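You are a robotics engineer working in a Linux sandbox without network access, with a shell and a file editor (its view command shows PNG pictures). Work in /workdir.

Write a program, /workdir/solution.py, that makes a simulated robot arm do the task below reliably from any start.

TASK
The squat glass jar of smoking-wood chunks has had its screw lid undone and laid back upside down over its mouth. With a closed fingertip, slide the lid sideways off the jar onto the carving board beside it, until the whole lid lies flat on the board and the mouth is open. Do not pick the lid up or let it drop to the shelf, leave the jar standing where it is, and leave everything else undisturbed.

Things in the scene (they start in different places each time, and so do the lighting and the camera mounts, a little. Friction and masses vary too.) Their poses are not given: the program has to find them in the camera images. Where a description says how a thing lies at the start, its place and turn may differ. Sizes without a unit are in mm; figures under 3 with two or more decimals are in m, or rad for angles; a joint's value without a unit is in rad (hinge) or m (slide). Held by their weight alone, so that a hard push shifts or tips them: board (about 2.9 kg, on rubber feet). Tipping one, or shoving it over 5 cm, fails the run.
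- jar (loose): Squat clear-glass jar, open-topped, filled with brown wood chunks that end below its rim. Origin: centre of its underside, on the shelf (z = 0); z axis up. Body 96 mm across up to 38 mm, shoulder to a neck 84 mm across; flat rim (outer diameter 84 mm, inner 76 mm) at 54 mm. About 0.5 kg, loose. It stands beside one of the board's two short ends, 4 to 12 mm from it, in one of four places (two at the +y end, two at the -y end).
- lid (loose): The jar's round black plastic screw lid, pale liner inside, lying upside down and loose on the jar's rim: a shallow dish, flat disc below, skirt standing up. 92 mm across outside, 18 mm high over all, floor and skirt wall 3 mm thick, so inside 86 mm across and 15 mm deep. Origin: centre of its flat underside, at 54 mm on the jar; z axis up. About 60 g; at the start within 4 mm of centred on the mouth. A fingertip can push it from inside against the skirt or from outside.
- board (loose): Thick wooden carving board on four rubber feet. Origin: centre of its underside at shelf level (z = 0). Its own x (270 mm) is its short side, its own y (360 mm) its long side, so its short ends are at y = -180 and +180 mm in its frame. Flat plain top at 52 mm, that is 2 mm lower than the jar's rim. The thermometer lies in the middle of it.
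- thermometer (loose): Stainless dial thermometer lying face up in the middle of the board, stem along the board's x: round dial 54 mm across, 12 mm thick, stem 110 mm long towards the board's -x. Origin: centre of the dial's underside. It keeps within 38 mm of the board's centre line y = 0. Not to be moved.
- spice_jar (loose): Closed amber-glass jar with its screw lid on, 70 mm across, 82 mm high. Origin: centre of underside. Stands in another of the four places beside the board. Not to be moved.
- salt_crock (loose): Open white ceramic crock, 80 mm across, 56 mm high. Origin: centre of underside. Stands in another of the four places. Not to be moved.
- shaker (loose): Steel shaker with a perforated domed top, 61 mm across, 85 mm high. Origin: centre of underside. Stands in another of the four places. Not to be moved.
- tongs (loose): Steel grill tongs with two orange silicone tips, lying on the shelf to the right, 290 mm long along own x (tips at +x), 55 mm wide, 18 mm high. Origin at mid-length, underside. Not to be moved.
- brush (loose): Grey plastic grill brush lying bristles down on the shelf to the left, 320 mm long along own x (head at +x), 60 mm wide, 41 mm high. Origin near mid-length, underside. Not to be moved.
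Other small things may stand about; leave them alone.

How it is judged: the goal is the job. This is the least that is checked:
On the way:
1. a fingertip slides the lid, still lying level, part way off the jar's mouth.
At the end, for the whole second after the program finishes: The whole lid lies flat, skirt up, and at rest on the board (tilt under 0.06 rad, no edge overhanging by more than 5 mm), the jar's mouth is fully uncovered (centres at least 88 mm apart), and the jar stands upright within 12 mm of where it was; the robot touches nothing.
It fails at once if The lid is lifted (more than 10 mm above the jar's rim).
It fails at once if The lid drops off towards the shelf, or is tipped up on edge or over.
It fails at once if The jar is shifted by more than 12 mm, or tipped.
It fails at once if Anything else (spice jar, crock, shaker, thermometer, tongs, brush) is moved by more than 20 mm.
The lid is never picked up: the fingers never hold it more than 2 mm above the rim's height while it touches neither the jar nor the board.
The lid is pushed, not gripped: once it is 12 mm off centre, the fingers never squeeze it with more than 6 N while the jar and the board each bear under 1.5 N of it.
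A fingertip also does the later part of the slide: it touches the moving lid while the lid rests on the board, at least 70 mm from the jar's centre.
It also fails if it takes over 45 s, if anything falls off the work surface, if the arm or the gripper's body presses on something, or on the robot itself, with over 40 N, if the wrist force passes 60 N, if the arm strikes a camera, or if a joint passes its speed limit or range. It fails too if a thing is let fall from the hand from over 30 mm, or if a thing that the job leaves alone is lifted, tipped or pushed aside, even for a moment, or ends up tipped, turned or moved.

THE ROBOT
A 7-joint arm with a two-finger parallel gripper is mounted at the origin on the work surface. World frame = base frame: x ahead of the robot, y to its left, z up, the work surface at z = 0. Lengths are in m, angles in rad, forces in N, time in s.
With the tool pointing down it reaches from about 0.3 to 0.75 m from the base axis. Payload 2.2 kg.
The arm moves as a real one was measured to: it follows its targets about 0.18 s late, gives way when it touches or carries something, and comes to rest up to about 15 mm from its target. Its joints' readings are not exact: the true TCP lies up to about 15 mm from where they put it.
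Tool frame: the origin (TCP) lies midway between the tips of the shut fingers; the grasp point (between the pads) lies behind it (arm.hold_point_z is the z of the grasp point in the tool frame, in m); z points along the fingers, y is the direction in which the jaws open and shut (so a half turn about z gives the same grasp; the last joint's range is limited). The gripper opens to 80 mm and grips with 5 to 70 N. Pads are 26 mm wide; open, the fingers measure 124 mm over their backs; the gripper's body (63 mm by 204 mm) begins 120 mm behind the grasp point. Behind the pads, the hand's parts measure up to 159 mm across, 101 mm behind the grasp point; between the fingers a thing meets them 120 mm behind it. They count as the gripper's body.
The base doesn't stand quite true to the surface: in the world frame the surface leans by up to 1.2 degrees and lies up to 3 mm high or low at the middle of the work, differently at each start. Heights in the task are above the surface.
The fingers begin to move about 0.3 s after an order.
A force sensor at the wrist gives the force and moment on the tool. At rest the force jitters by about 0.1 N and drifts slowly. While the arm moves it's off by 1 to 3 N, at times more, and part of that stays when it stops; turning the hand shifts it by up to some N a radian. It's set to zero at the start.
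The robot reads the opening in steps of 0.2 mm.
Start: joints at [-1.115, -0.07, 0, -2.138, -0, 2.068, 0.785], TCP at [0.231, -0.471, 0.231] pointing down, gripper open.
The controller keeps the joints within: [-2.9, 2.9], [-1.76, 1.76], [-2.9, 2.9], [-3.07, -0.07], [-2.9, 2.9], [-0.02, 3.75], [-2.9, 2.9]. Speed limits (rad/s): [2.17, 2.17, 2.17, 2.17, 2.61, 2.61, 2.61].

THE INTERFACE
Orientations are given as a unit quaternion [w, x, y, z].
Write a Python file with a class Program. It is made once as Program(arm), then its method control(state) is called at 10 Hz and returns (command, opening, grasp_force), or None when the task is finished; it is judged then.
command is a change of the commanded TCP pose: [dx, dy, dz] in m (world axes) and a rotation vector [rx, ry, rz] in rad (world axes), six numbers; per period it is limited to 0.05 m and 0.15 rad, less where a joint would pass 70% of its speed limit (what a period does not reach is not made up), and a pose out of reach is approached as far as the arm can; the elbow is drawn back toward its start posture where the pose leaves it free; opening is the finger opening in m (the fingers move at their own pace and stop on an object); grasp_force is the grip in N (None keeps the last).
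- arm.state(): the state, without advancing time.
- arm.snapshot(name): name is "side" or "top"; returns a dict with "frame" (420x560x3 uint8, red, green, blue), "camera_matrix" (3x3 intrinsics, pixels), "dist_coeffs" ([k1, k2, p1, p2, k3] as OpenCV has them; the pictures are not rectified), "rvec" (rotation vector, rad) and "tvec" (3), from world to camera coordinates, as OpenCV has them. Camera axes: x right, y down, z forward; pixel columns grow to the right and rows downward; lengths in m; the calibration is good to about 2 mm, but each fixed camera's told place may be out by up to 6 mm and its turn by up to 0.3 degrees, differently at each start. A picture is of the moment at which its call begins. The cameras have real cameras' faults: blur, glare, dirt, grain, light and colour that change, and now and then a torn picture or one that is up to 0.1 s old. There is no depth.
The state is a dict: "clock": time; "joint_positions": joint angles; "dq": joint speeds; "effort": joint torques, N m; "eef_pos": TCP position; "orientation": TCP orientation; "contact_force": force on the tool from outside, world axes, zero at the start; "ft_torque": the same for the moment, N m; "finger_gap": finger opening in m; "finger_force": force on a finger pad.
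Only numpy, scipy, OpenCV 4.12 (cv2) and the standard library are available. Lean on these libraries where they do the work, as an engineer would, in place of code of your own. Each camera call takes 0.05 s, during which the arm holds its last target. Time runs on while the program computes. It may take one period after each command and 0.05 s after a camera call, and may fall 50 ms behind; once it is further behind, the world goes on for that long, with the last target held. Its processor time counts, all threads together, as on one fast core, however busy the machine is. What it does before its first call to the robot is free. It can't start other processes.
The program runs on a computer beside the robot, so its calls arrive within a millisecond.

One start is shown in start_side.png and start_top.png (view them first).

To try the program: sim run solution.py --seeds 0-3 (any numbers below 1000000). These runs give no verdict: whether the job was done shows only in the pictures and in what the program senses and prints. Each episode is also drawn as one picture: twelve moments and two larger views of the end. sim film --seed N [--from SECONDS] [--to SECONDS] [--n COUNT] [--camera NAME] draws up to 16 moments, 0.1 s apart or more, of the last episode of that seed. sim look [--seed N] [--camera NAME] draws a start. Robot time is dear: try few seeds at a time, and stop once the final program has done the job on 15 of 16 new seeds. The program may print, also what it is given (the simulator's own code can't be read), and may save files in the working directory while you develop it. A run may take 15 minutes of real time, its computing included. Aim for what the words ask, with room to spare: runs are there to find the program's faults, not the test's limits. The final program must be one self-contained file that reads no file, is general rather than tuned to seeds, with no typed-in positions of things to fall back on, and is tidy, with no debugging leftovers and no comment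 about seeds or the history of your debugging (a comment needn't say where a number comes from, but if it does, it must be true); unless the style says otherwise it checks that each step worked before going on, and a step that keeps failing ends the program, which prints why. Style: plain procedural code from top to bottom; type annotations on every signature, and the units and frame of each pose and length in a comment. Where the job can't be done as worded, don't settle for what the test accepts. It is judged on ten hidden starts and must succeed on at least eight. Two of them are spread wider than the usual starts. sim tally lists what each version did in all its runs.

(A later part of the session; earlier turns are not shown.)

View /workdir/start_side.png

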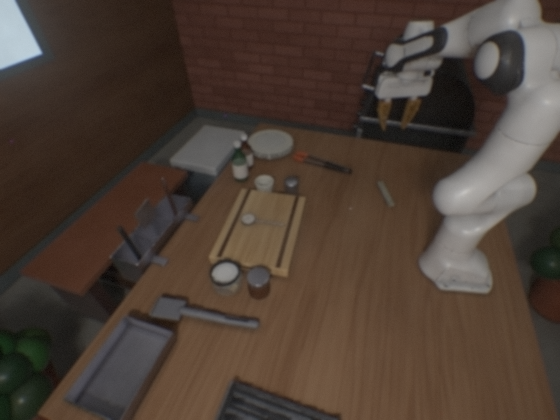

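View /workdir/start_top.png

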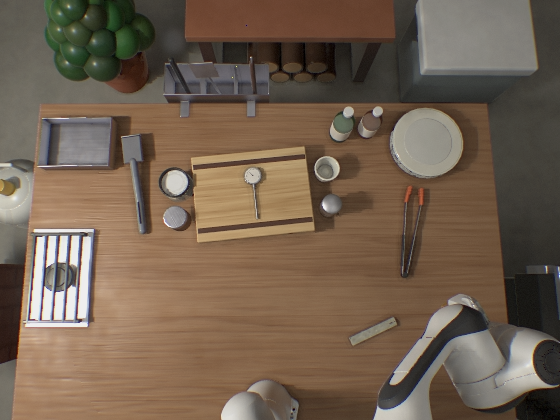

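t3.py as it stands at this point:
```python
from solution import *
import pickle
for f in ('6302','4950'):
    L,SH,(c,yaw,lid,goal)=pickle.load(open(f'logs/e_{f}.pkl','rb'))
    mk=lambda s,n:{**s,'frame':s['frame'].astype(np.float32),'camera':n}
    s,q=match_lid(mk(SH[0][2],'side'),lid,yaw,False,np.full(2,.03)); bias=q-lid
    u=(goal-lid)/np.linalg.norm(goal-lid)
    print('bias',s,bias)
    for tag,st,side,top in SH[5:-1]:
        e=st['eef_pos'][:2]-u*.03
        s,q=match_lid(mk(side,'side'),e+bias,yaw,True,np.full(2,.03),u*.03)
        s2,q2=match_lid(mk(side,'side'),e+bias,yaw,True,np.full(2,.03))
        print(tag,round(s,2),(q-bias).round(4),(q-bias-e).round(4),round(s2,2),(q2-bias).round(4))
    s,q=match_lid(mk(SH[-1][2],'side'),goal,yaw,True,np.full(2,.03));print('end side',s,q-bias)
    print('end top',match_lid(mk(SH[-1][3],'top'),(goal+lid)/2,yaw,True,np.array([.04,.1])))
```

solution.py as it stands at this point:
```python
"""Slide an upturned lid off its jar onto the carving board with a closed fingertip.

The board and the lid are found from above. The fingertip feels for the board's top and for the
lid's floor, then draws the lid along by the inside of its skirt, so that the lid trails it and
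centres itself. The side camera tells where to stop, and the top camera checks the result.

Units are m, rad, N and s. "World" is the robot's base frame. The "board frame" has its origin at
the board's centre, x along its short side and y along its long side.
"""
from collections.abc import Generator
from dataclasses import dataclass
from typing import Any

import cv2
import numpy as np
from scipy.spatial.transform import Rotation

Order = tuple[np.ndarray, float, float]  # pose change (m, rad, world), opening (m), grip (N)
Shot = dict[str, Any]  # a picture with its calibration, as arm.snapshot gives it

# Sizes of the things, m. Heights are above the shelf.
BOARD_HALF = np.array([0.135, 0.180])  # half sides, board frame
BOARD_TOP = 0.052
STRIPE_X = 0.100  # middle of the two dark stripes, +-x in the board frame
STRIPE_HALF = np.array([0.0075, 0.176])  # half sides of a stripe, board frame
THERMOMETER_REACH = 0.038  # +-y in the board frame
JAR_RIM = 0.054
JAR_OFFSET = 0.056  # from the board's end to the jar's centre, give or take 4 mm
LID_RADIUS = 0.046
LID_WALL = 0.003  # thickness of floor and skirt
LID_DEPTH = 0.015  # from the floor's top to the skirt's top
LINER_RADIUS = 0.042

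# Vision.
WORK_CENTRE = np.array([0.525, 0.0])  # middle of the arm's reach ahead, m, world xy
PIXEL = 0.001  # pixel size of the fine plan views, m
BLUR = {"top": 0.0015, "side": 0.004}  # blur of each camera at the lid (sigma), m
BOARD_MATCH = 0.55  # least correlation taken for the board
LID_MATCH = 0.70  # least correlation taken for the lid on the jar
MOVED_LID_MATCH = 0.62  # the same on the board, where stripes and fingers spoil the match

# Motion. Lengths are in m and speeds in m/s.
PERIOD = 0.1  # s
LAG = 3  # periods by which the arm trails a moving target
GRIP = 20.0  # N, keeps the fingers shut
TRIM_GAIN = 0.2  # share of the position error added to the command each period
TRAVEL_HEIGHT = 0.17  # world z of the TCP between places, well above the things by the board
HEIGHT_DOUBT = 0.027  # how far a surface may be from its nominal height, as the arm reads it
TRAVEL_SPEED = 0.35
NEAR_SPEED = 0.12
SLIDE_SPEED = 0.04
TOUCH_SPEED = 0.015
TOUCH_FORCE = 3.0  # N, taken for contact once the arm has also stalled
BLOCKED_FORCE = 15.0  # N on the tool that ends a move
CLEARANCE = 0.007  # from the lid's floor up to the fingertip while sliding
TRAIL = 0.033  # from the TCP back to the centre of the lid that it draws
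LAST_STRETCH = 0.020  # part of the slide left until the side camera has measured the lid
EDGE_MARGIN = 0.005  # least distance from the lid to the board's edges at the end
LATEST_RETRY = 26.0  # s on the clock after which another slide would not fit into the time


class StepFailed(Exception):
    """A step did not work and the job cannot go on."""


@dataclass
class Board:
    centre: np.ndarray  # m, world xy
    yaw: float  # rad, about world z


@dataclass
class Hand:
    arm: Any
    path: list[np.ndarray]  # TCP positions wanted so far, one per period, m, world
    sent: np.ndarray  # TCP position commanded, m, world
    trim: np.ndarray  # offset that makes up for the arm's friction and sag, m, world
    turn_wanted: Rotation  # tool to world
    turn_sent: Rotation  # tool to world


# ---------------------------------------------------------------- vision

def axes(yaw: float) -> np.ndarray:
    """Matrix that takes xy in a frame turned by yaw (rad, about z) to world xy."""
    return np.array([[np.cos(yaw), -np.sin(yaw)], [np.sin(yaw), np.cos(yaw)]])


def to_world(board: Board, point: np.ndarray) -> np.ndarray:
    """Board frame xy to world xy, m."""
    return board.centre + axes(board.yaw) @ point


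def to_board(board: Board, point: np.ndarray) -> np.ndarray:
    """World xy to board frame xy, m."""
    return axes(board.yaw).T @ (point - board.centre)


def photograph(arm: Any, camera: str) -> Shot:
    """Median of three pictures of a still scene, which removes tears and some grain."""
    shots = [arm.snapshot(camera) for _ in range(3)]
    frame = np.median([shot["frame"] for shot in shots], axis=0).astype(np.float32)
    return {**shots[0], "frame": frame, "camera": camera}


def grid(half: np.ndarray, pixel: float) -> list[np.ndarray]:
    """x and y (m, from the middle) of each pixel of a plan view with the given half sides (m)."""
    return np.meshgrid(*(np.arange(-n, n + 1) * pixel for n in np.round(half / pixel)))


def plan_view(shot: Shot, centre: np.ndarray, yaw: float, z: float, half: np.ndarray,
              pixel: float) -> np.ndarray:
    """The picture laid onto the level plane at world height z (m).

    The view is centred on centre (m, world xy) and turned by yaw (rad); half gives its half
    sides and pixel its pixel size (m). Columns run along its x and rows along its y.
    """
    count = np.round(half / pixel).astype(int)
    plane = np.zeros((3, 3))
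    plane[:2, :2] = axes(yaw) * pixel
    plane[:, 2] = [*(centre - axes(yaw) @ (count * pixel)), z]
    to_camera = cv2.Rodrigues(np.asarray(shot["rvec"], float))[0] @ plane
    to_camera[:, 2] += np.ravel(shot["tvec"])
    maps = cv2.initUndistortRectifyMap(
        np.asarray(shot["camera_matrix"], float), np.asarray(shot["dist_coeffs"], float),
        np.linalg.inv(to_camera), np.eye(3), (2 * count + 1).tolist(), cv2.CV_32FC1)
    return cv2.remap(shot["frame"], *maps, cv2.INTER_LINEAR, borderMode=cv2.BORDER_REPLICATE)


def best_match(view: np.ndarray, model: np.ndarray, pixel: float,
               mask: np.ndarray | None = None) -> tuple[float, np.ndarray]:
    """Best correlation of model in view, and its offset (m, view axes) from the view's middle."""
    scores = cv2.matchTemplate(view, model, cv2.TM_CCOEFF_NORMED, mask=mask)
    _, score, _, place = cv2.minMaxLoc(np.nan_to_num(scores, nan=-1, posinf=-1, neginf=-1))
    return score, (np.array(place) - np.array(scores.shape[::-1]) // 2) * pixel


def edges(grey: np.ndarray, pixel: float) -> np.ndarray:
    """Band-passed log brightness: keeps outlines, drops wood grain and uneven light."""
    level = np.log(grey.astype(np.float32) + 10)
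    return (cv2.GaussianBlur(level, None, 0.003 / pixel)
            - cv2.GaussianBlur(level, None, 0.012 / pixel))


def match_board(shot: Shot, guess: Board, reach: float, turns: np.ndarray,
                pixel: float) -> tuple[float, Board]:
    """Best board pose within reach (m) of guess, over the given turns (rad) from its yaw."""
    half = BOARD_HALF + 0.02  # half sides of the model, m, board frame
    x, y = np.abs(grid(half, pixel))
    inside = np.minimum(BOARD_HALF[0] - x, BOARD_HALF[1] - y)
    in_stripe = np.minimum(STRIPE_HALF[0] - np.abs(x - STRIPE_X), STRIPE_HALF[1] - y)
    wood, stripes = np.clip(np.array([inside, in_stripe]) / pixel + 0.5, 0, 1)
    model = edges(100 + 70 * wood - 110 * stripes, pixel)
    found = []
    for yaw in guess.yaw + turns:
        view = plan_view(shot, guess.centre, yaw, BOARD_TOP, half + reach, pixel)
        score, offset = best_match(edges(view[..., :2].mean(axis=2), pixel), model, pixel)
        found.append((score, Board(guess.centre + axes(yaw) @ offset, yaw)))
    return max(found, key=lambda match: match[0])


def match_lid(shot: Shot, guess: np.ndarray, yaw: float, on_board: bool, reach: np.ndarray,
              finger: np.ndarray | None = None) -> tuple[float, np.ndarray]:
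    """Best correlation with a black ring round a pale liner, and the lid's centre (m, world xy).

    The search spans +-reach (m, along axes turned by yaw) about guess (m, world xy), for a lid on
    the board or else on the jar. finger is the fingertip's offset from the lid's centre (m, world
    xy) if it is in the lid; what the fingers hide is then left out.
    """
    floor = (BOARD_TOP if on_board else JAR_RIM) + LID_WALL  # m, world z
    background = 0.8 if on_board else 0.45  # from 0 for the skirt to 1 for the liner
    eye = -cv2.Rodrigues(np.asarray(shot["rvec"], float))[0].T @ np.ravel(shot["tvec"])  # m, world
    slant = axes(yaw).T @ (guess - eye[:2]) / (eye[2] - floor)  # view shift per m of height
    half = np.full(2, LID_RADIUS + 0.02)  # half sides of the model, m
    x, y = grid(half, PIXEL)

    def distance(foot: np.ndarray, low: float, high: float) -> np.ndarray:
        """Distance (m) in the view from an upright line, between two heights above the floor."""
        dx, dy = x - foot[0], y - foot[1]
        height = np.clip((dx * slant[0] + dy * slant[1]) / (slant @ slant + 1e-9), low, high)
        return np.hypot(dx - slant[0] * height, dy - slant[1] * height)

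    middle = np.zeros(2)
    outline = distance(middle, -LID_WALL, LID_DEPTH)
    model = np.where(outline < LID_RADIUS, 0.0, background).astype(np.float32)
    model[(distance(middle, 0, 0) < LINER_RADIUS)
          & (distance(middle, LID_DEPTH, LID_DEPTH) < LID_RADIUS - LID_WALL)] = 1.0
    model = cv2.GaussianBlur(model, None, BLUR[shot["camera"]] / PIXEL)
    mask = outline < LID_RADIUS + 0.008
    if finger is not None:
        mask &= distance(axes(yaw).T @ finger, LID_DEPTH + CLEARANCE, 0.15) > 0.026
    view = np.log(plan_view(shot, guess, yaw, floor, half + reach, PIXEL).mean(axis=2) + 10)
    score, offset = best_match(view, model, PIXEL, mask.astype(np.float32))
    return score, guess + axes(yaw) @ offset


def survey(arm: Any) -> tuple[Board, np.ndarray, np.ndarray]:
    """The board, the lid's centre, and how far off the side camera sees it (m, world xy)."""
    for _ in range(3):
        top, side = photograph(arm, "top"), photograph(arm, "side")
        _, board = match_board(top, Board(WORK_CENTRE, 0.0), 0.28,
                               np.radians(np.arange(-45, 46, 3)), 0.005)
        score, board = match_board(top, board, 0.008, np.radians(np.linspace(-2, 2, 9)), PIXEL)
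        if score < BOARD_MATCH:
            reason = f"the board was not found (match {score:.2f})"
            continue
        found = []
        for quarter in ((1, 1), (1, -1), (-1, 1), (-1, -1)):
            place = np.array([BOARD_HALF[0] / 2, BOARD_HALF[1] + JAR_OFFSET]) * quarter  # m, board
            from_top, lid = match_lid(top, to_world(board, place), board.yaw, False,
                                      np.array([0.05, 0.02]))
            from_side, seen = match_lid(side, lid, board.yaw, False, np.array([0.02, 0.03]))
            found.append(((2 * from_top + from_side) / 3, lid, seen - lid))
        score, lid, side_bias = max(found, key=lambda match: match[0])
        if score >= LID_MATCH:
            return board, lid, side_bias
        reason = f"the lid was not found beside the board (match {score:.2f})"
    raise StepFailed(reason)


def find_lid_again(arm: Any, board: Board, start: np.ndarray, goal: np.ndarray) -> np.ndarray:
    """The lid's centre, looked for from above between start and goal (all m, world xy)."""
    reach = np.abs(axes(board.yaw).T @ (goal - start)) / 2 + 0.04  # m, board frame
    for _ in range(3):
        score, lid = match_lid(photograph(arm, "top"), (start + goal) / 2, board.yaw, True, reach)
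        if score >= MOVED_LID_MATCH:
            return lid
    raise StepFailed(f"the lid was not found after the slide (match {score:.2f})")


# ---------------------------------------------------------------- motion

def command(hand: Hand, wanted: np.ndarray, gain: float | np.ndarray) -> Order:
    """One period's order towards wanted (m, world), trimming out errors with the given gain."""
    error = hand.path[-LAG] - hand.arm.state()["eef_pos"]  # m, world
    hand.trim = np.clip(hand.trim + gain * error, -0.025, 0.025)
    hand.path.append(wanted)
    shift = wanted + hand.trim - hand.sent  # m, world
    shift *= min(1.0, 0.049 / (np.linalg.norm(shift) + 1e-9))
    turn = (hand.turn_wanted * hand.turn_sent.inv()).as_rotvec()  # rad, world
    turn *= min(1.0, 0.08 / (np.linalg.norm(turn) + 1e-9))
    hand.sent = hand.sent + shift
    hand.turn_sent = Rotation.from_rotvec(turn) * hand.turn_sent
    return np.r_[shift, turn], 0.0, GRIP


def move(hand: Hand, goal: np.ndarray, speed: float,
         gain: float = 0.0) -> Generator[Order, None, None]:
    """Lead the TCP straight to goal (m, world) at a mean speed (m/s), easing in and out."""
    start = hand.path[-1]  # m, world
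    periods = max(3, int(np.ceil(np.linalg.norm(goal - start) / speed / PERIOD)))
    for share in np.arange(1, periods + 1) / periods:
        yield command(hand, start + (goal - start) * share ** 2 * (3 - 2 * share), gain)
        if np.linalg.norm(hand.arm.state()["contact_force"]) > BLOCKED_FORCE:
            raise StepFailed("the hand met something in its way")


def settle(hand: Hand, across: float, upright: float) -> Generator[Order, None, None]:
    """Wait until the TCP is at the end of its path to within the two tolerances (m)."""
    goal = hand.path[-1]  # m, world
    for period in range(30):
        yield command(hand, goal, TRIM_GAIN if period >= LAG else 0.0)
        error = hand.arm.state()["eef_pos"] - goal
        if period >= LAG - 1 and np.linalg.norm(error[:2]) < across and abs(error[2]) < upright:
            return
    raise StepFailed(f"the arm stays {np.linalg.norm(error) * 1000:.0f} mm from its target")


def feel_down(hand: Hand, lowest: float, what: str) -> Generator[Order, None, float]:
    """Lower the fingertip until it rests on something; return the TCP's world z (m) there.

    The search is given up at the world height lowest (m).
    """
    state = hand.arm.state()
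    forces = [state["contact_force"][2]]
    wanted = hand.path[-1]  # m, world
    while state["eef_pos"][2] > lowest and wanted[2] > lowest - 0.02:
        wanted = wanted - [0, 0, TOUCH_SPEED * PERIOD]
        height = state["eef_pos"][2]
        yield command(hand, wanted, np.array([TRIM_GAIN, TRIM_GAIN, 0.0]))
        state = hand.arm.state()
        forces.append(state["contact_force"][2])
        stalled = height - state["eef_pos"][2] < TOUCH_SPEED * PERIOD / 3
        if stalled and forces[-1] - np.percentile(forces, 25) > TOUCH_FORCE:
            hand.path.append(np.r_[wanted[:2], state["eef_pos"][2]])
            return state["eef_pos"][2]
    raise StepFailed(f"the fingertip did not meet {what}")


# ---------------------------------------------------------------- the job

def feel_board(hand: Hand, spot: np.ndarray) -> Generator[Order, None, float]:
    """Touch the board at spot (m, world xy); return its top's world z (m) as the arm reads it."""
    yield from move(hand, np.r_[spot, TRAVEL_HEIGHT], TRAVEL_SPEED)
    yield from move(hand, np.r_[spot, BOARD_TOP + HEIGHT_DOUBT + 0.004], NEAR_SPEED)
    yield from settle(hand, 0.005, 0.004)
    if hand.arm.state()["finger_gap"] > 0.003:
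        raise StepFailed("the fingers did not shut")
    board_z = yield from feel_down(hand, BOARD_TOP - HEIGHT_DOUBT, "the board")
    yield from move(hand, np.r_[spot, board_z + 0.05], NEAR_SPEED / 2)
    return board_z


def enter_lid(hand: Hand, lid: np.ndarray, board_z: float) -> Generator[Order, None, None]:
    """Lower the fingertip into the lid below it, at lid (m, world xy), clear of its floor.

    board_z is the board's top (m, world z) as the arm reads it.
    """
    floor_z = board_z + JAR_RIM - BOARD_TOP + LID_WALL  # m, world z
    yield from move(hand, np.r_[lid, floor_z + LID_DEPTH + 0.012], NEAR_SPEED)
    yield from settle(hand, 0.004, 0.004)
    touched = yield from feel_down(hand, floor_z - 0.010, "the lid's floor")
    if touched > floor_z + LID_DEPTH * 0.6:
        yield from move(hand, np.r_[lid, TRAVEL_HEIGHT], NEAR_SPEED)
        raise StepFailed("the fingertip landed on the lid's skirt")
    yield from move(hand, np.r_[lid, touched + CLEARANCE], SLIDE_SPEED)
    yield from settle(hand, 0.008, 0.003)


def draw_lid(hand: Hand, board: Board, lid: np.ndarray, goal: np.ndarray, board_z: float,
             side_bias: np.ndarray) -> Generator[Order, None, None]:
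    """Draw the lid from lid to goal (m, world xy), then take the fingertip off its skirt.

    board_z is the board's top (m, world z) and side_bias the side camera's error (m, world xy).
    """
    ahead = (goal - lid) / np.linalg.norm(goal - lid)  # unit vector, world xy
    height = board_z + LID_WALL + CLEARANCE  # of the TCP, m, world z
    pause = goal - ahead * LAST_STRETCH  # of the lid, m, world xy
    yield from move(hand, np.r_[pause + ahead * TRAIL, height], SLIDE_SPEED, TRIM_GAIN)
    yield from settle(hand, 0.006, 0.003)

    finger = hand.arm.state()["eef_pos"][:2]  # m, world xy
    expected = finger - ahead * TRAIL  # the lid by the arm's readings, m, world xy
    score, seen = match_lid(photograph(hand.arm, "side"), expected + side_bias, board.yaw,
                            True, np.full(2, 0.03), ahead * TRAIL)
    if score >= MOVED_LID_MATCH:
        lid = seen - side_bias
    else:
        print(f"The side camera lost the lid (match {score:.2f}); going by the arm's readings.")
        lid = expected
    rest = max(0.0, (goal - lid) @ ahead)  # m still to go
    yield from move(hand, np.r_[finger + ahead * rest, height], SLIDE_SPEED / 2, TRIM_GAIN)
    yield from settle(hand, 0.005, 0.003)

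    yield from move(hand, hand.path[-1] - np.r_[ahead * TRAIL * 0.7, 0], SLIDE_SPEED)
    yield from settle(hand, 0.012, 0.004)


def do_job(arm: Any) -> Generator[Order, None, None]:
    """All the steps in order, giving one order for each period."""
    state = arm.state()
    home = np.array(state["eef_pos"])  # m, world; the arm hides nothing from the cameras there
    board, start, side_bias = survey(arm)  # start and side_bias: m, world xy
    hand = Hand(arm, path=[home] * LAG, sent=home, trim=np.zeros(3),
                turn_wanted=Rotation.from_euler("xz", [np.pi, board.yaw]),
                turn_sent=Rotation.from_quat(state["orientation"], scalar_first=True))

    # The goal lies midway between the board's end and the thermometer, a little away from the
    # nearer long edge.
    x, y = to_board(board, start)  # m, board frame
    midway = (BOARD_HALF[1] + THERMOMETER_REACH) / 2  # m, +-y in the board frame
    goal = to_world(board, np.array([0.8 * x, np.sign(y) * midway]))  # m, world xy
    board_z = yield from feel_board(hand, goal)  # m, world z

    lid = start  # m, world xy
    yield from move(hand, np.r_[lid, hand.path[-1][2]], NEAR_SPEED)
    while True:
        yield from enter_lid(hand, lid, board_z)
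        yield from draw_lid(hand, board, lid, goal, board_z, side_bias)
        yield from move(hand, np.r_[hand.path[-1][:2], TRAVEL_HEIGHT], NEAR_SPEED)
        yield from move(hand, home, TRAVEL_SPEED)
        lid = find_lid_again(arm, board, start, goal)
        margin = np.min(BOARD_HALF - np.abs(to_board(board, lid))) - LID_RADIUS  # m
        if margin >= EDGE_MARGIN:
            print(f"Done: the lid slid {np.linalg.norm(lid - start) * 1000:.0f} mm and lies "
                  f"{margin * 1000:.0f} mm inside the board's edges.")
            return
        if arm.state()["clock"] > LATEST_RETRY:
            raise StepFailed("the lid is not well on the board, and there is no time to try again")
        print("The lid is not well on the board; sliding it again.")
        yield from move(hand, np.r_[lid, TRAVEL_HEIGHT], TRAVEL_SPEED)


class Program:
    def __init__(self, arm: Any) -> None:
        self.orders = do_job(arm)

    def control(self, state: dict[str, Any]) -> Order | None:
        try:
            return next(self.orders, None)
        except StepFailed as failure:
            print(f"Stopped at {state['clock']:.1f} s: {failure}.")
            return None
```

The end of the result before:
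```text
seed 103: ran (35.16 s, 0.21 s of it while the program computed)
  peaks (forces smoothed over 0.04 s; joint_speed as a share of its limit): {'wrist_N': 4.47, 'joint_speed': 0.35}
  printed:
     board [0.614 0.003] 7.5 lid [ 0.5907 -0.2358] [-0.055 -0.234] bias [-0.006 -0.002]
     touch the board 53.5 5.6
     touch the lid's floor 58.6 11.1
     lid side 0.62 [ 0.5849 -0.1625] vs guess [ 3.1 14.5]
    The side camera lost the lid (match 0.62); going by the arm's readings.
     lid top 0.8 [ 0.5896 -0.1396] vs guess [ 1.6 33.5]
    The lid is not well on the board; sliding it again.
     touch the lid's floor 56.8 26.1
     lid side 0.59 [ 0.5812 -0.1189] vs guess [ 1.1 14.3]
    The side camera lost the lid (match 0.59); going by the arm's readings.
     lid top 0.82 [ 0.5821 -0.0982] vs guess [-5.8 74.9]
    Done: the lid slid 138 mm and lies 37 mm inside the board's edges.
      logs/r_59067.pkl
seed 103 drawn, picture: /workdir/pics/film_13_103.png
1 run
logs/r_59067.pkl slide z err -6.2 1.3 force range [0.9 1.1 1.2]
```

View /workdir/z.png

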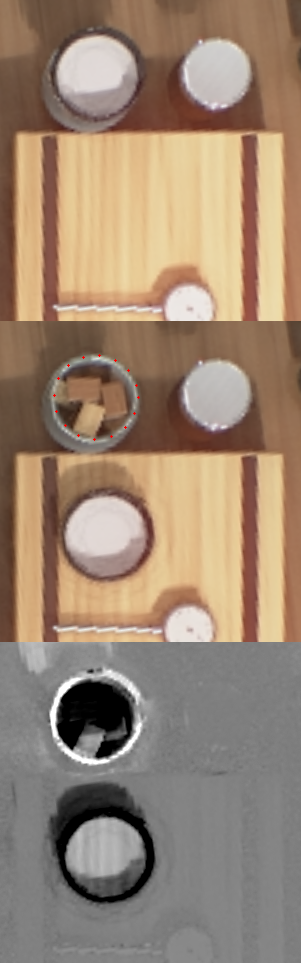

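```bash
cd /workdir; cat > t4.py <<'E'
from solution import *
import pickle
L,S,M=pickle.load(open('logs/r_59067.pkl','rb')); c,yaw,lid,b=M[0]
ims=[]
for st,s in S:
    if s['camera']=='side':
        e=st['eef_pos'][:2]+b-[0,.02]
        if st['eef_pos'][2]>.1: e=lid+b if st['clock']<2 else np.array([.582,-.098])+b
        ims.append(plan_view(s,e,yaw,.055,np.array([.09,.09]),.0005))
cv2.imwrite('z.png',cv2.hconcat(ims)[...,::-1])
E
python3 t4.py
```

View /workdir/z.png

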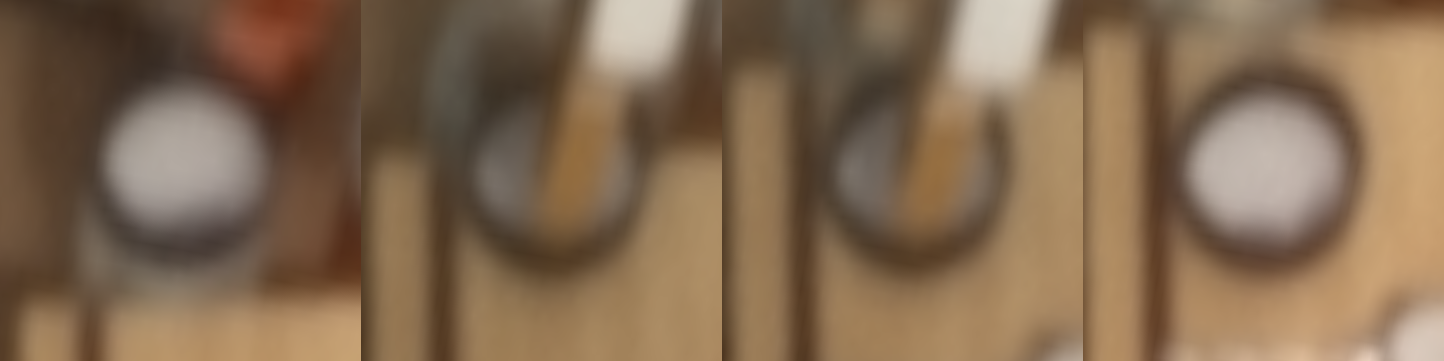

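```bash
cd /workdir; cat > t5.py <<'E'
import pickle,numpy as np
src=open('solution.py').read()
cases=[]
L,S,M=pickle.load(open('logs/r_59067.pkl','rb')); c,yaw,lid,b=M[0]
u=np.array([-np.sin(yaw),np.cos(yaw)])
for st,s in S:
    if s['camera']=='side' and st['eef_pos'][2]<.1: cases.append((s,st['eef_pos'][:2]-u*.033+b,yaw,u))
for f in ('6302','4950'):
    L,SH,(c,yaw,lid,goal)=pickle.load(open(f'logs/e_{f}.pkl','rb')); u=(goal-lid)/np.linalg.norm(goal-lid)
    for tag,st,side,top in SH[7:9]: cases.append(({**side,'camera':'side'},st['eef_pos'][:2]-u*.033+[.001,.008],yaw,u))
for name,reps in dict(base=[],
   bg12=[("0.8 if on_board","1.2 if on_board")],bg16=[("0.8 if on_board","1.6 if on_board")],
   near=[("> 0.026","> 0.026\n        mask &= x*slant[0]+y*slant[1]<0")],
   near12=[("0.8 if on_board","1.2 if on_board"),("> 0.026","> 0.026\n        mask &= x*slant[0]+y*slant[1]<0")],
   near16=[("0.8 if on_board","1.6 if on_board"),("> 0.026","> 0.026\n        mask &= x*slant[0]+y*slant[1]<0")],
   near12w=[("0.8 if on_board","1.2 if on_board"),("> 0.026","> 0.026\n        mask &= x*slant[0]+y*slant[1]<0"),("+ 0.008","+ 0.012")],
   ).items():
    t=src
    for a,b_ in reps: t=t.replace(a,b_)
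    ns={'__name__':'__main__'}; exec(t,ns); out=[]
    for s,g,yaw,u in cases:
        sc,p=ns['match_lid']({**s,'frame':s['frame'].astype(np.float32)},g,yaw,True,np.full(2,.03),u*.033); out.append('%.2f (%3.0f %3.0f)'%(sc,*((p-g)*1e3)))
    print('%-8s'%name,*out)
E
python3 t5.py
```

```text
base     0.61 (  1  14) 0.60 (  1  14) 0.79 ( -1   4) 0.86 ( -0   5) 0.92 ( -3   2) 0.89 ( -4   4)
bg12     0.57 (  1  14) 0.62 (  1  14) 0.69 ( -1   4) 0.77 ( -1   4) 0.77 ( -3   2) 0.74 ( -4   5)
bg16     0.52 (  1  14) 0.60 (  1  14) 0.58 ( -1   4) 0.66 ( -2   4) 0.55 ( -3   2) 0.54 ( -4   5)
near     0.76 (  1  14) 0.73 (  2  13) 0.86 ( -0   5) 0.91 ( -0   5) 0.95 ( -3   2) 0.92 ( -5   4)
near12   0.73 (  1  15) 0.71 (  2  14) 0.81 ( -1   7) 0.85 ( -1   6) 0.85 ( -4   3) 0.86 ( -5   6)
near16   0.70 (  2  16) 0.69 (  2  15) 0.75 ( -1   8) 0.79 ( -1   7) 0.70 ( -4   4) 0.76 ( -6   8)
near12w  0.68 (  1  15) 0.65 (  2  14) 0.78 ( -1   7) 0.82 ( -1   6) 0.76 ( -4   3) 0.85 ( -6   6)
```

```bash
cd /workdir; python3 - <<'E'
s=open('solution.py').read()
s=s.replace("> 0.026\n","> 0.026\n        mask &= x * slant[0] + y * slant[1] < 0\n")
s=s.replace("""xy) if it is in the lid; what the fingers hide is then left out.""","""xy) if it is in the lid; only what the fingers leave in sight of the near half is then used.""")
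open('solution.py','w').write(s)
E
awk 'length>100' solution.py; sim run solution.py --seeds 2000-2007
```

```text
seed 2000: ran (21.07 s, 0.17 s of it while the program computed)
  peaks (forces smoothed over 0.04 s; joint_speed as a share of its limit): {'wrist_N': 5.1, 'joint_speed': 0.37}
  printed:
    Done: the lid slid 130 mm and lies 22 mm inside the board's edges.
seed 2001: ran (24.28 s, 0.18 s of it while the program computed)
  peaks (forces smoothed over 0.04 s; joint_speed as a share of its limit): {'wrist_N': 6.12, 'joint_speed': 0.39}
  printed:
    Done: the lid slid 119 mm and lies 24 mm inside the board's edges.
seed 2002: ran (23.78 s, 0.18 s of it while the program computed)
  peaks (forces smoothed over 0.04 s; joint_speed as a share of its limit): {'wrist_N': 6.41, 'joint_speed': 0.4}
  printed:
    Done: the lid slid 131 mm and lies 27 mm inside the board's edges.
seed 2003: ran (24.07 s, 0.17 s of it while the program computed)
  peaks (forces smoothed over 0.04 s; joint_speed as a share of its limit): {'wrist_N': 5.48, 'joint_speed': 0.38}
  printed:
    Done: the lid slid 124 mm and lies 23 mm inside the board's edges.
seed 2004: ran (23.47 s, 0.17 s of it while the program computed)
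  peaks (forces smoothed over 0.04 s; joint_speed as a share of its limit): {'wrist_N': 5.3, 'joint_speed': 0.41}
  printed:
    Done: the lid slid 132 mm and lies 26 mm inside the board's edges.
seed 2005: ran (22.19 s, 0.19 s of it while the program computed)
  peaks (forces smoothed over 0.04 s; joint_speed as a share of its limit): {'wrist_N': 4.71, 'joint_speed': 0.35}
  printed:
    The side camera lost the lid (match 0.62); going by the arm's readings.
    Done: the lid slid 132 mm and lies 36 mm inside the board's edges.
seed 2006: ran (23.57 s, 0.17 s of it while the program computed)
  peaks (forces smoothed over 0.04 s; joint_speed as a share of its limit): {'wrist_N': 4.41, 'joint_speed': 0.34}
  printed:
    Done: the lid slid 124 mm and lies 24 mm inside the board's edges.
seed 2007: ran (21.27 s, 0.17 s of it while the program computed)
  peaks (forces smoothed over 0.04 s; joint_speed as a share of its limit): {'wrist_N': 5.26, 'joint_speed': 0.37}
  printed:
    Done: the lid slid 130 mm and lies 26 mm inside the board's edges.
seed 2000 drawn, picture: /workdir/pics/film_21_2000.png
seed 2001 drawn, picture: /workdir/pics/film_21_2001.png
seed 2002 drawn, picture: /workdir/pics/film_21_2002.png
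seed 2003 drawn, picture: /workdir/pics/film_21_2003.png
seed 2004 drawn, picture: /workdir/pics/film_21_2004.png
seed 2005 drawn, picture: /workdir/pics/film_21_2005.png
seed 2006 drawn, picture: /workdir/pics/film_21_2006.png
seed 2007 drawn, picture: /workdir/pics/film_21_2007.png
8 run
```

```bash
cd /workdir; sim run solution.py --seeds 2008-2015 | grep -v drawn; sim tally; python3 -c "
import cv2,glob
ims=[cv2.imread(glob.glob(f'pics/film_*_{s}.png')[0]) for s in range(2000,2016)]
t=[cv2.resize(i[675+95:675+325,130:470],None,fx=1.4,fy=1.4,interpolation=cv2.INTER_CUBIC) for i in ims]
cv2.imwrite('z.png',cv2.vconcat([cv2.hconcat(t[i:i+4]) for i in range(0,16,4)]))"
```

View /workdir/z.png

```bash
cd /workdir; sed -n '140,420p' solution.py
```

```text
seed 2008: ran (23.48 s, 0.18 s of it while the program computed)
  peaks (forces smoothed over 0.04 s; joint_speed as a share of its limit): {'wrist_N': 5.96, 'joint_speed': 0.4}
  printed:
    Done: the lid slid 124 mm and lies 25 mm inside the board's edges.
seed 2009: ran (23.59 s, 0.19 s of it while the program computed)
  peaks (forces smoothed over 0.04 s; joint_speed as a share of its limit): {'wrist_N': 7.07, 'joint_speed': 0.41}
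  printed:
    Done: the lid slid 129 mm and lies 25 mm inside the board's edges.
seed 2010: ran (22.5 s, 0.2 s of it while the program computed)
  peaks (forces smoothed over 0.04 s; joint_speed as a share of its limit): {'wrist_N': 4.31, 'joint_speed': 0.35}
  printed:
    Done: the lid slid 137 mm and lies 30 mm inside the board's edges.
seed 2011: ran (22.68 s, 0.18 s of it while the program computed)
  peaks (forces smoothed over 0.04 s; joint_speed as a share of its limit): {'wrist_N': 5.38, 'joint_speed': 0.34}
  printed:
    Done: the lid slid 135 mm and lies 28 mm inside the board's edges.
seed 2012: ran (21.87 s, 0.17 s of it while the program computed)
  peaks (forces smoothed over 0.04 s; joint_speed as a share of its limit): {'wrist_N': 5.43, 'joint_speed': 0.39}
  printed:
    Done: the lid slid 131 mm and lies 25 mm inside the board's edges.
seed 2013: ran (22.98 s, 0.18 s of it while the program computed)
  peaks (forces smoothed over 0.04 s; joint_speed as a share of its limit): {'wrist_N': 5.48, 'joint_speed': 0.39}
  printed:
    Done: the lid slid 120 mm and lies 21 mm inside the board's edges.
seed 2014: ran (22.07 s, 0.17 s of it while the program computed)
  peaks (forces smoothed over 0.04 s; joint_speed as a share of its limit): {'wrist_N': 5.24, 'joint_speed': 0.39}
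  printed:
    Done: the lid slid 127 mm and lies 27 mm inside the board's edges.
seed 2015: ran (23.37 s, 0.17 s of it while the program computed)
  peaks (forces smoothed over 0.04 s; joint_speed as a share of its limit): {'wrist_N': 5.3, 'joint_speed': 0.39}
  printed:
    Done: the lid slid 129 mm and lies 25 mm inside the board's edges.
8 run
version 1, grab.py: 6 runs, on seeds 0-5; peak wrist force 0 N, highest fall 0 mm, largest shift of a thing to be left alone 0 mm
version 2, exp1.py: 2 runs, on seeds 2-3; peak wrist force 8 N, highest fall 0 mm, largest shift of a thing to be left alone 0 mm
version 3, dev.py: 4 runs, on seeds 10-13; peak wrist force 5 N, highest fall 0 mm, largest shift of a thing to be left alone 0 mm
version 4, dev.py: 1 runs, on seeds 103; peak wrist force 4 N, highest fall 0 mm, largest shift of a thing to be left alone 0 mm
version 5, solution.py as it stands: 16 runs, on seeds 2000-2015; peak wrist force 7 N, highest fall 0 mm, largest shift of a thing to be left alone 0 mm
```

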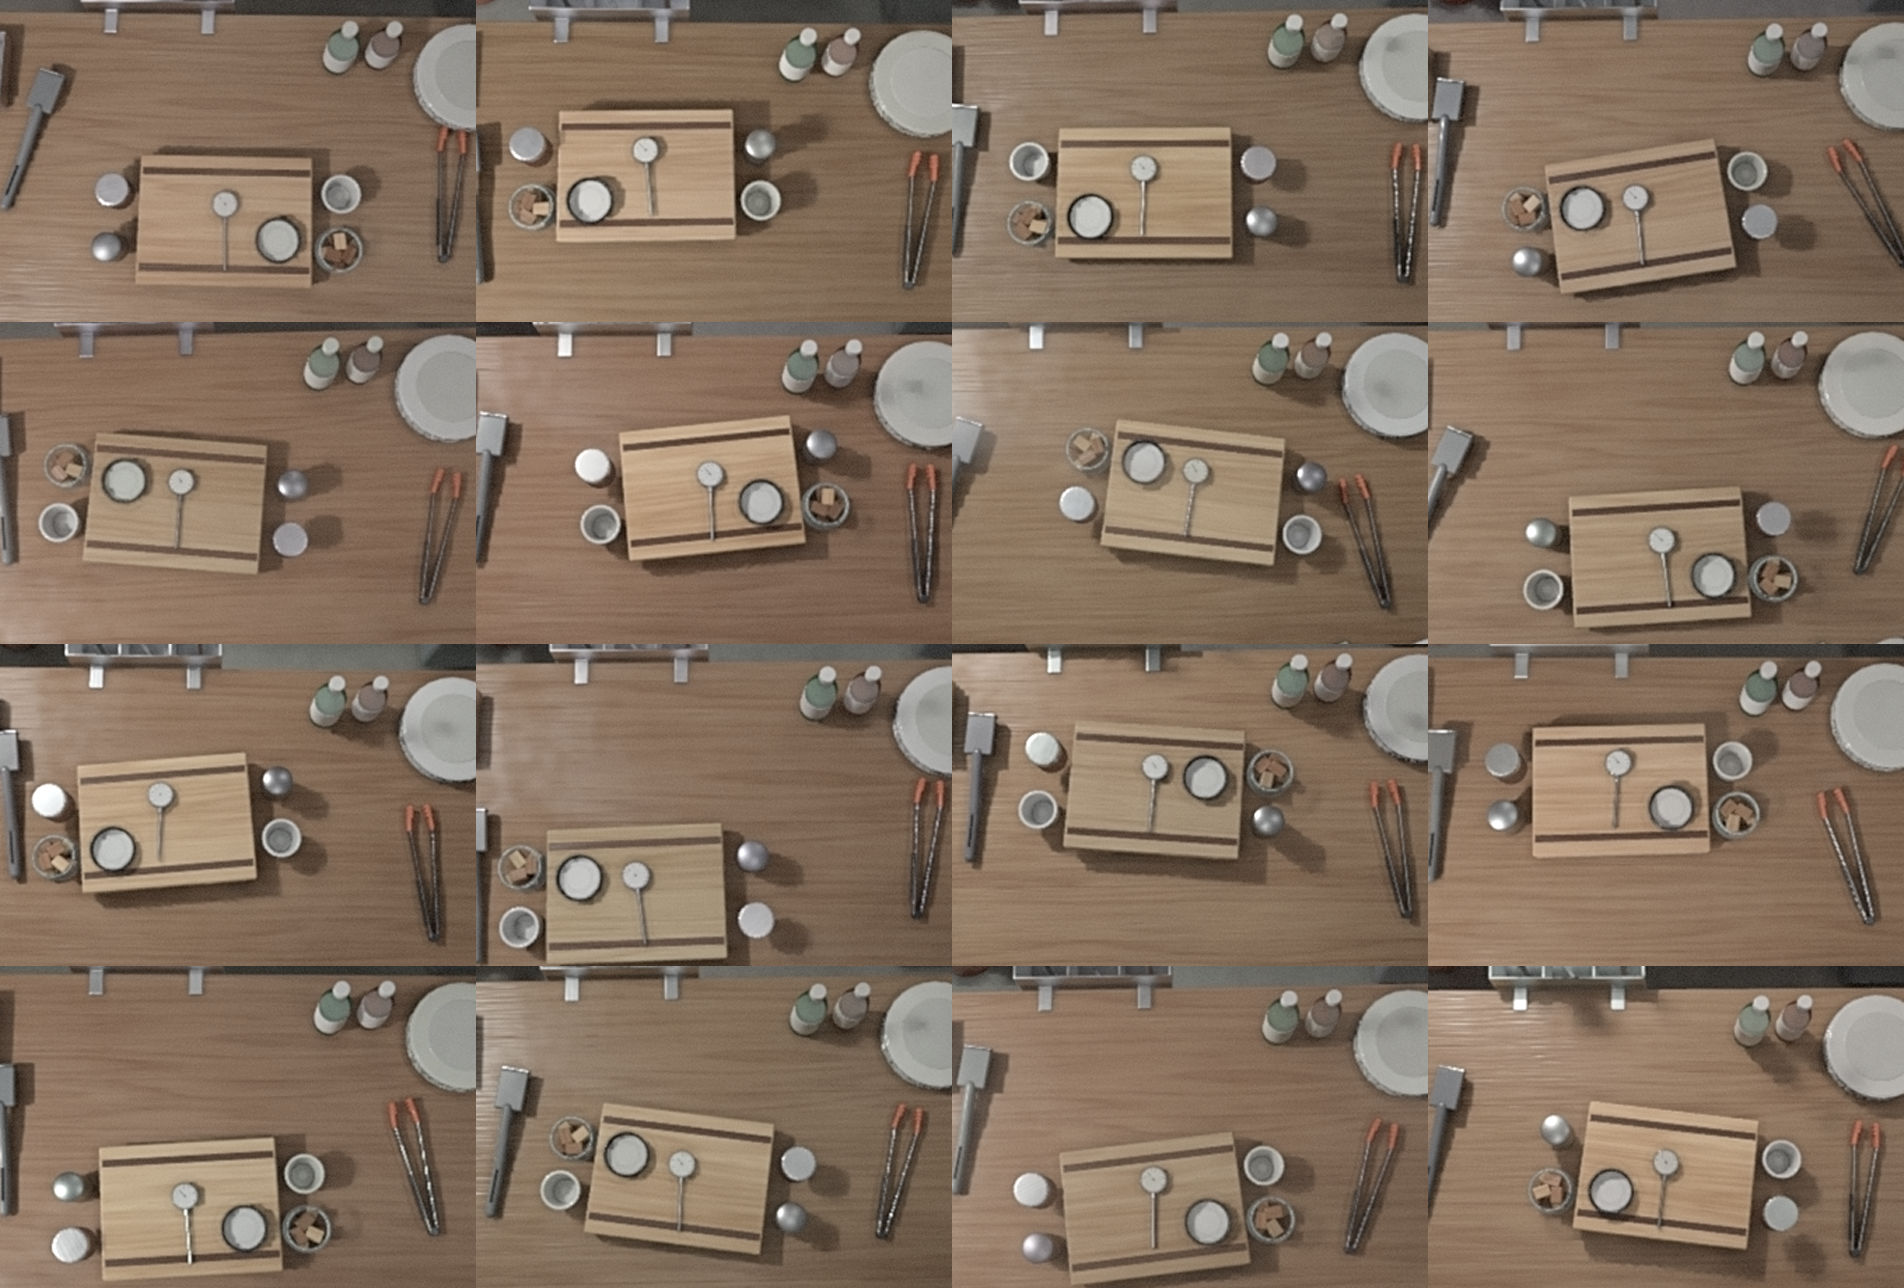

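```text
    level = np.log(grey.astype(np.float32) + 10)
    return (cv2.GaussianBlur(level, None, 0.003 / pixel)
            - cv2.GaussianBlur(level, None, 0.012 / pixel))


def match_board(shot: Shot, guess: Board, reach: float, turns: np.ndarray,
                pixel: float) -> tuple[float, Board]:
    """Best board pose within reach (m) of guess, over the given turns (rad) from its yaw."""
    half = BOARD_HALF + 0.02  # half sides of the model, m, board frame
    x, y = np.abs(grid(half, pixel))
    inside = np.minimum(BOARD_HALF[0] - x, BOARD_HALF[1] - y)
    in_stripe = np.minimum(STRIPE_HALF[0] - np.abs(x - STRIPE_X), STRIPE_HALF[1] - y)
    wood, stripes = np.clip(np.array([inside, in_stripe]) / pixel + 0.5, 0, 1)
    model = edges(100 + 70 * wood - 110 * stripes, pixel)
    found = []
    for yaw in guess.yaw + turns:
        view = plan_view(shot, guess.centre, yaw, BOARD_TOP, half + reach, pixel)
        score, offset = best_match(edges(view[..., :2].mean(axis=2), pixel), model, pixel)
        found.append((score, Board(guess.centre + axes(yaw) @ offset, yaw)))
    return max(found, key=lambda match: match[0])


def match_lid(shot: Shot, guess: np.ndarray, yaw: float, on_board: bool, reach: np.ndarray,
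              finger: np.ndarray | None = None) -> tuple[float, np.ndarray]:
    """Best correlation with a black ring round a pale liner, and the lid's centre (m, world xy).

    The search spans +-reach (m, along axes turned by yaw) about guess (m, world xy), for a lid on
    the board or else on the jar. finger is the fingertip's offset from the lid's centre (m, world
    xy) if it is in the lid; only what the fingers leave in sight of the near half is then used.
    """
    floor = (BOARD_TOP if on_board else JAR_RIM) + LID_WALL  # m, world z
    background = 0.8 if on_board else 0.45  # from 0 for the skirt to 1 for the liner
    eye = -cv2.Rodrigues(np.asarray(shot["rvec"], float))[0].T @ np.ravel(shot["tvec"])  # m, world
    slant = axes(yaw).T @ (guess - eye[:2]) / (eye[2] - floor)  # view shift per m of height
    half = np.full(2, LID_RADIUS + 0.02)  # half sides of the model, m
    x, y = grid(half, PIXEL)

    def distance(foot: np.ndarray, low: float, high: float) -> np.ndarray:
        """Distance (m) in the view from an upright line, between two heights above the floor."""
        dx, dy = x - foot[0], y - foot[1]
        height = np.clip((dx * slant[0] + dy * slant[1]) / (slant @ slant + 1e-9), low, high)
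        return np.hypot(dx - slant[0] * height, dy - slant[1] * height)

    middle = np.zeros(2)
    outline = distance(middle, -LID_WALL, LID_DEPTH)
    model = np.where(outline < LID_RADIUS, 0.0, background).astype(np.float32)
    model[(distance(middle, 0, 0) < LINER_RADIUS)
          & (distance(middle, LID_DEPTH, LID_DEPTH) < LID_RADIUS - LID_WALL)] = 1.0
    model = cv2.GaussianBlur(model, None, BLUR[shot["camera"]] / PIXEL)
    mask = outline < LID_RADIUS + 0.008
    if finger is not None:
        mask &= distance(axes(yaw).T @ finger, LID_DEPTH + CLEARANCE, 0.15) > 0.026
        mask &= x * slant[0] + y * slant[1] < 0
    view = np.log(plan_view(shot, guess, yaw, floor, half + reach, PIXEL).mean(axis=2) + 10)
    score, offset = best_match(view, model, PIXEL, mask.astype(np.float32))
    return score, guess + axes(yaw) @ offset


def survey(arm: Any) -> tuple[Board, np.ndarray, np.ndarray]:
    """The board, the lid's centre, and how far off the side camera sees it (m, world xy)."""
    for _ in range(3):
        top, side = photograph(arm, "top"), photograph(arm, "side")
        _, board = match_board(top, Board(WORK_CENTRE, 0.0), 0.28,
                               np.radians(np.arange(-45, 46, 3)), 0.005)
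        score, board = match_board(top, board, 0.008, np.radians(np.linspace(-2, 2, 9)), PIXEL)
        if score < BOARD_MATCH:
            reason = f"the board was not found (match {score:.2f})"
            continue
        found = []
        for quarter in ((1, 1), (1, -1), (-1, 1), (-1, -1)):
            place = np.array([BOARD_HALF[0] / 2, BOARD_HALF[1] + JAR_OFFSET]) * quarter  # m, board
            from_top, lid = match_lid(top, to_world(board, place), board.yaw, False,
                                      np.array([0.05, 0.02]))
            from_side, seen = match_lid(side, lid, board.yaw, False, np.array([0.02, 0.03]))
            found.append(((2 * from_top + from_side) / 3, lid, seen - lid))
        score, lid, side_bias = max(found, key=lambda match: match[0])
        if score >= LID_MATCH:
            return board, lid, side_bias
        reason = f"the lid was not found beside the board (match {score:.2f})"
    raise StepFailed(reason)


def find_lid_again(arm: Any, board: Board, start: np.ndarray, goal: np.ndarray) -> np.ndarray:
    """The lid's centre, looked for from above between start and goal (all m, world xy)."""
    reach = np.abs(axes(board.yaw).T @ (goal - start)) / 2 + 0.04  # m, board frame
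    for _ in range(3):
        score, lid = match_lid(photograph(arm, "top"), (start + goal) / 2, board.yaw, True, reach)
        if score >= MOVED_LID_MATCH:
            return lid
    raise StepFailed(f"the lid was not found after the slide (match {score:.2f})")


# ---------------------------------------------------------------- motion

def command(hand: Hand, wanted: np.ndarray, gain: float | np.ndarray) -> Order:
    """One period's order towards wanted (m, world), trimming out errors with the given gain."""
    error = hand.path[-LAG] - hand.arm.state()["eef_pos"]  # m, world
    hand.trim = np.clip(hand.trim + gain * error, -0.025, 0.025)
    hand.path.append(wanted)
    shift = wanted + hand.trim - hand.sent  # m, world
    shift *= min(1.0, 0.049 / (np.linalg.norm(shift) + 1e-9))
    turn = (hand.turn_wanted * hand.turn_sent.inv()).as_rotvec()  # rad, world
    turn *= min(1.0, 0.08 / (np.linalg.norm(turn) + 1e-9))
    hand.sent = hand.sent + shift
    hand.turn_sent = Rotation.from_rotvec(turn) * hand.turn_sent
    return np.r_[shift, turn], 0.0, GRIP


def move(hand: Hand, goal: np.ndarray, speed: float,
         gain: float = 0.0) -> Generator[Order, None, None]:
    """Lead the TCP straight to goal (m, world) at a mean speed (m/s), easing in and out."""
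    start = hand.path[-1]  # m, world
    periods = max(3, int(np.ceil(np.linalg.norm(goal - start) / speed / PERIOD)))
    for share in np.arange(1, periods + 1) / periods:
        yield command(hand, start + (goal - start) * share ** 2 * (3 - 2 * share), gain)
        if np.linalg.norm(hand.arm.state()["contact_force"]) > BLOCKED_FORCE:
            raise StepFailed("the hand met something in its way")


def settle(hand: Hand, across: float, upright: float) -> Generator[Order, None, None]:
    """Wait until the TCP is at the end of its path to within the two tolerances (m)."""
    goal = hand.path[-1]  # m, world
    for period in range(30):
        yield command(hand, goal, TRIM_GAIN if period >= LAG else 0.0)
        error = hand.arm.state()["eef_pos"] - goal
        if period >= LAG - 1 and np.linalg.norm(error[:2]) < across and abs(error[2]) < upright:
            return
    raise StepFailed(f"the arm stays {np.linalg.norm(error) * 1000:.0f} mm from its target")


def feel_down(hand: Hand, lowest: float, what: str) -> Generator[Order, None, float]:
    """Lower the fingertip until it rests on something; return the TCP's world z (m) there.

    The search is given up at the world height lowest (m).
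    """
    state = hand.arm.state()
    forces = [state["contact_force"][2]]
    wanted = hand.path[-1]  # m, world
    while state["eef_pos"][2] > lowest and wanted[2] > lowest - 0.02:
        wanted = wanted - [0, 0, TOUCH_SPEED * PERIOD]
        height = state["eef_pos"][2]
        yield command(hand, wanted, np.array([TRIM_GAIN, TRIM_GAIN, 0.0]))
        state = hand.arm.state()
        forces.append(state["contact_force"][2])
        stalled = height - state["eef_pos"][2] < TOUCH_SPEED * PERIOD / 3
        if stalled and forces[-1] - np.percentile(forces, 25) > TOUCH_FORCE:
            hand.path.append(np.r_[wanted[:2], state["eef_pos"][2]])
            return state["eef_pos"][2]
    raise StepFailed(f"the fingertip did not meet {what}")


# ---------------------------------------------------------------- the job

def feel_board(hand: Hand, spot: np.ndarray) -> Generator[Order, None, float]:
    """Touch the board at spot (m, world xy); return its top's world z (m) as the arm reads it."""
    yield from move(hand, np.r_[spot, TRAVEL_HEIGHT], TRAVEL_SPEED)
    yield from move(hand, np.r_[spot, BOARD_TOP + HEIGHT_DOUBT + 0.004], NEAR_SPEED)
    yield from settle(hand, 0.005, 0.004)
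    if hand.arm.state()["finger_gap"] > 0.003:
        raise StepFailed("the fingers did not shut")
    board_z = yield from feel_down(hand, BOARD_TOP - HEIGHT_DOUBT, "the board")
    yield from move(hand, np.r_[spot, board_z + 0.05], NEAR_SPEED / 2)
    return board_z


def enter_lid(hand: Hand, lid: np.ndarray, board_z: float) -> Generator[Order, None, None]:
    """Lower the fingertip into the lid below it, at lid (m, world xy), clear of its floor.

    board_z is the board's top (m, world z) as the arm reads it.
    """
    floor_z = board_z + JAR_RIM - BOARD_TOP + LID_WALL  # m, world z
    yield from move(hand, np.r_[lid, floor_z + LID_DEPTH + 0.012], NEAR_SPEED)
    yield from settle(hand, 0.004, 0.004)
    touched = yield from feel_down(hand, floor_z - 0.010, "the lid's floor")
    if touched > floor_z + LID_DEPTH * 0.6:
        yield from move(hand, np.r_[lid, TRAVEL_HEIGHT], NEAR_SPEED)
        raise StepFailed("the fingertip landed on the lid's skirt")
    yield from move(hand, np.r_[lid, touched + CLEARANCE], SLIDE_SPEED)
    yield from settle(hand, 0.008, 0.003)


def draw_lid(hand: Hand, board: Board, lid: np.ndarray, goal: np.ndarray, board_z: float,
             side_bias: np.ndarray) -> Generator[Order, None, None]:
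    """Draw the lid from lid to goal (m, world xy), then take the fingertip off its skirt.

    board_z is the board's top (m, world z) and side_bias the side camera's error (m, world xy).
    """
    ahead = (goal - lid) / np.linalg.norm(goal - lid)  # unit vector, world xy
    height = board_z + LID_WALL + CLEARANCE  # of the TCP, m, world z
    pause = goal - ahead * LAST_STRETCH  # of the lid, m, world xy
    yield from move(hand, np.r_[pause + ahead * TRAIL, height], SLIDE_SPEED, TRIM_GAIN)
    yield from settle(hand, 0.006, 0.003)

    finger = hand.arm.state()["eef_pos"][:2]  # m, world xy
    expected = finger - ahead * TRAIL  # the lid by the arm's readings, m, world xy
    score, seen = match_lid(photograph(hand.arm, "side"), expected + side_bias, board.yaw,
                            True, np.full(2, 0.03), ahead * TRAIL)
    if score >= MOVED_LID_MATCH:
        lid = seen - side_bias
    else:
        print(f"The side camera lost the lid (match {score:.2f}); going by the arm's readings.")
        lid = expected
    rest = max(0.0, (goal - lid) @ ahead)  # m still to go
    yield from move(hand, np.r_[finger + ahead * rest, height], SLIDE_SPEED / 2, TRIM_GAIN)
    yield from settle(hand, 0.005, 0.003)

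    yield from move(hand, hand.path[-1] - np.r_[ahead * TRAIL * 0.7, 0], SLIDE_SPEED)
    yield from settle(hand, 0.012, 0.004)


def do_job(arm: Any) -> Generator[Order, None, None]:
    """All the steps in order, giving one order for each period."""
    state = arm.state()
    home = np.array(state["eef_pos"])  # m, world; the arm hides nothing from the cameras there
    board, start, side_bias = survey(arm)  # start and side_bias: m, world xy
    hand = Hand(arm, path=[home] * LAG, sent=home, trim=np.zeros(3),
                turn_wanted=Rotation.from_euler("xz", [np.pi, board.yaw]),
                turn_sent=Rotation.from_quat(state["orientation"], scalar_first=True))

    # The goal lies midway between the board's end and the thermometer, a little away from the
    # nearer long edge.
    x, y = to_board(board, start)  # m, board frame
    midway = (BOARD_HALF[1] + THERMOMETER_REACH) / 2  # m, +-y in the board frame
    goal = to_world(board, np.array([0.8 * x, np.sign(y) * midway]))  # m, world xy
    board_z = yield from feel_board(hand, goal)  # m, world z

    lid = start  # m, world xy
    yield from move(hand, np.r_[lid, hand.path[-1][2]], NEAR_SPEED)
    while True:
        yield from enter_lid(hand, lid, board_z)
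        yield from draw_lid(hand, board, lid, goal, board_z, side_bias)
        yield from move(hand, np.r_[hand.path[-1][:2], TRAVEL_HEIGHT], NEAR_SPEED)
        yield from move(hand, home, TRAVEL_SPEED)
        lid = find_lid_again(arm, board, start, goal)
        margin = np.min(BOARD_HALF - np.abs(to_board(board, lid))) - LID_RADIUS  # m
        if margin >= EDGE_MARGIN:
            print(f"Done: the lid slid {np.linalg.norm(lid - start) * 1000:.0f} mm and lies "
                  f"{margin * 1000:.0f} mm inside the board's edges.")
            return
        if arm.state()["clock"] > LATEST_RETRY:
            raise StepFailed("the lid is not well on the board, and there is no time to try again")
        print("The lid is not well on the board; sliding it again.")
        yield from move(hand, np.r_[lid, TRAVEL_HEIGHT], TRAVEL_SPEED)


class Program:
    def __init__(self, arm: Any) -> None:
        self.orders = do_job(arm)

    def control(self, state: dict[str, Any]) -> Order | None:
        try:
            return next(self.orders, None)
        except StepFailed as failure:
            print(f"Stopped at {state['clock']:.1f} s: {failure}.")
            return None
```

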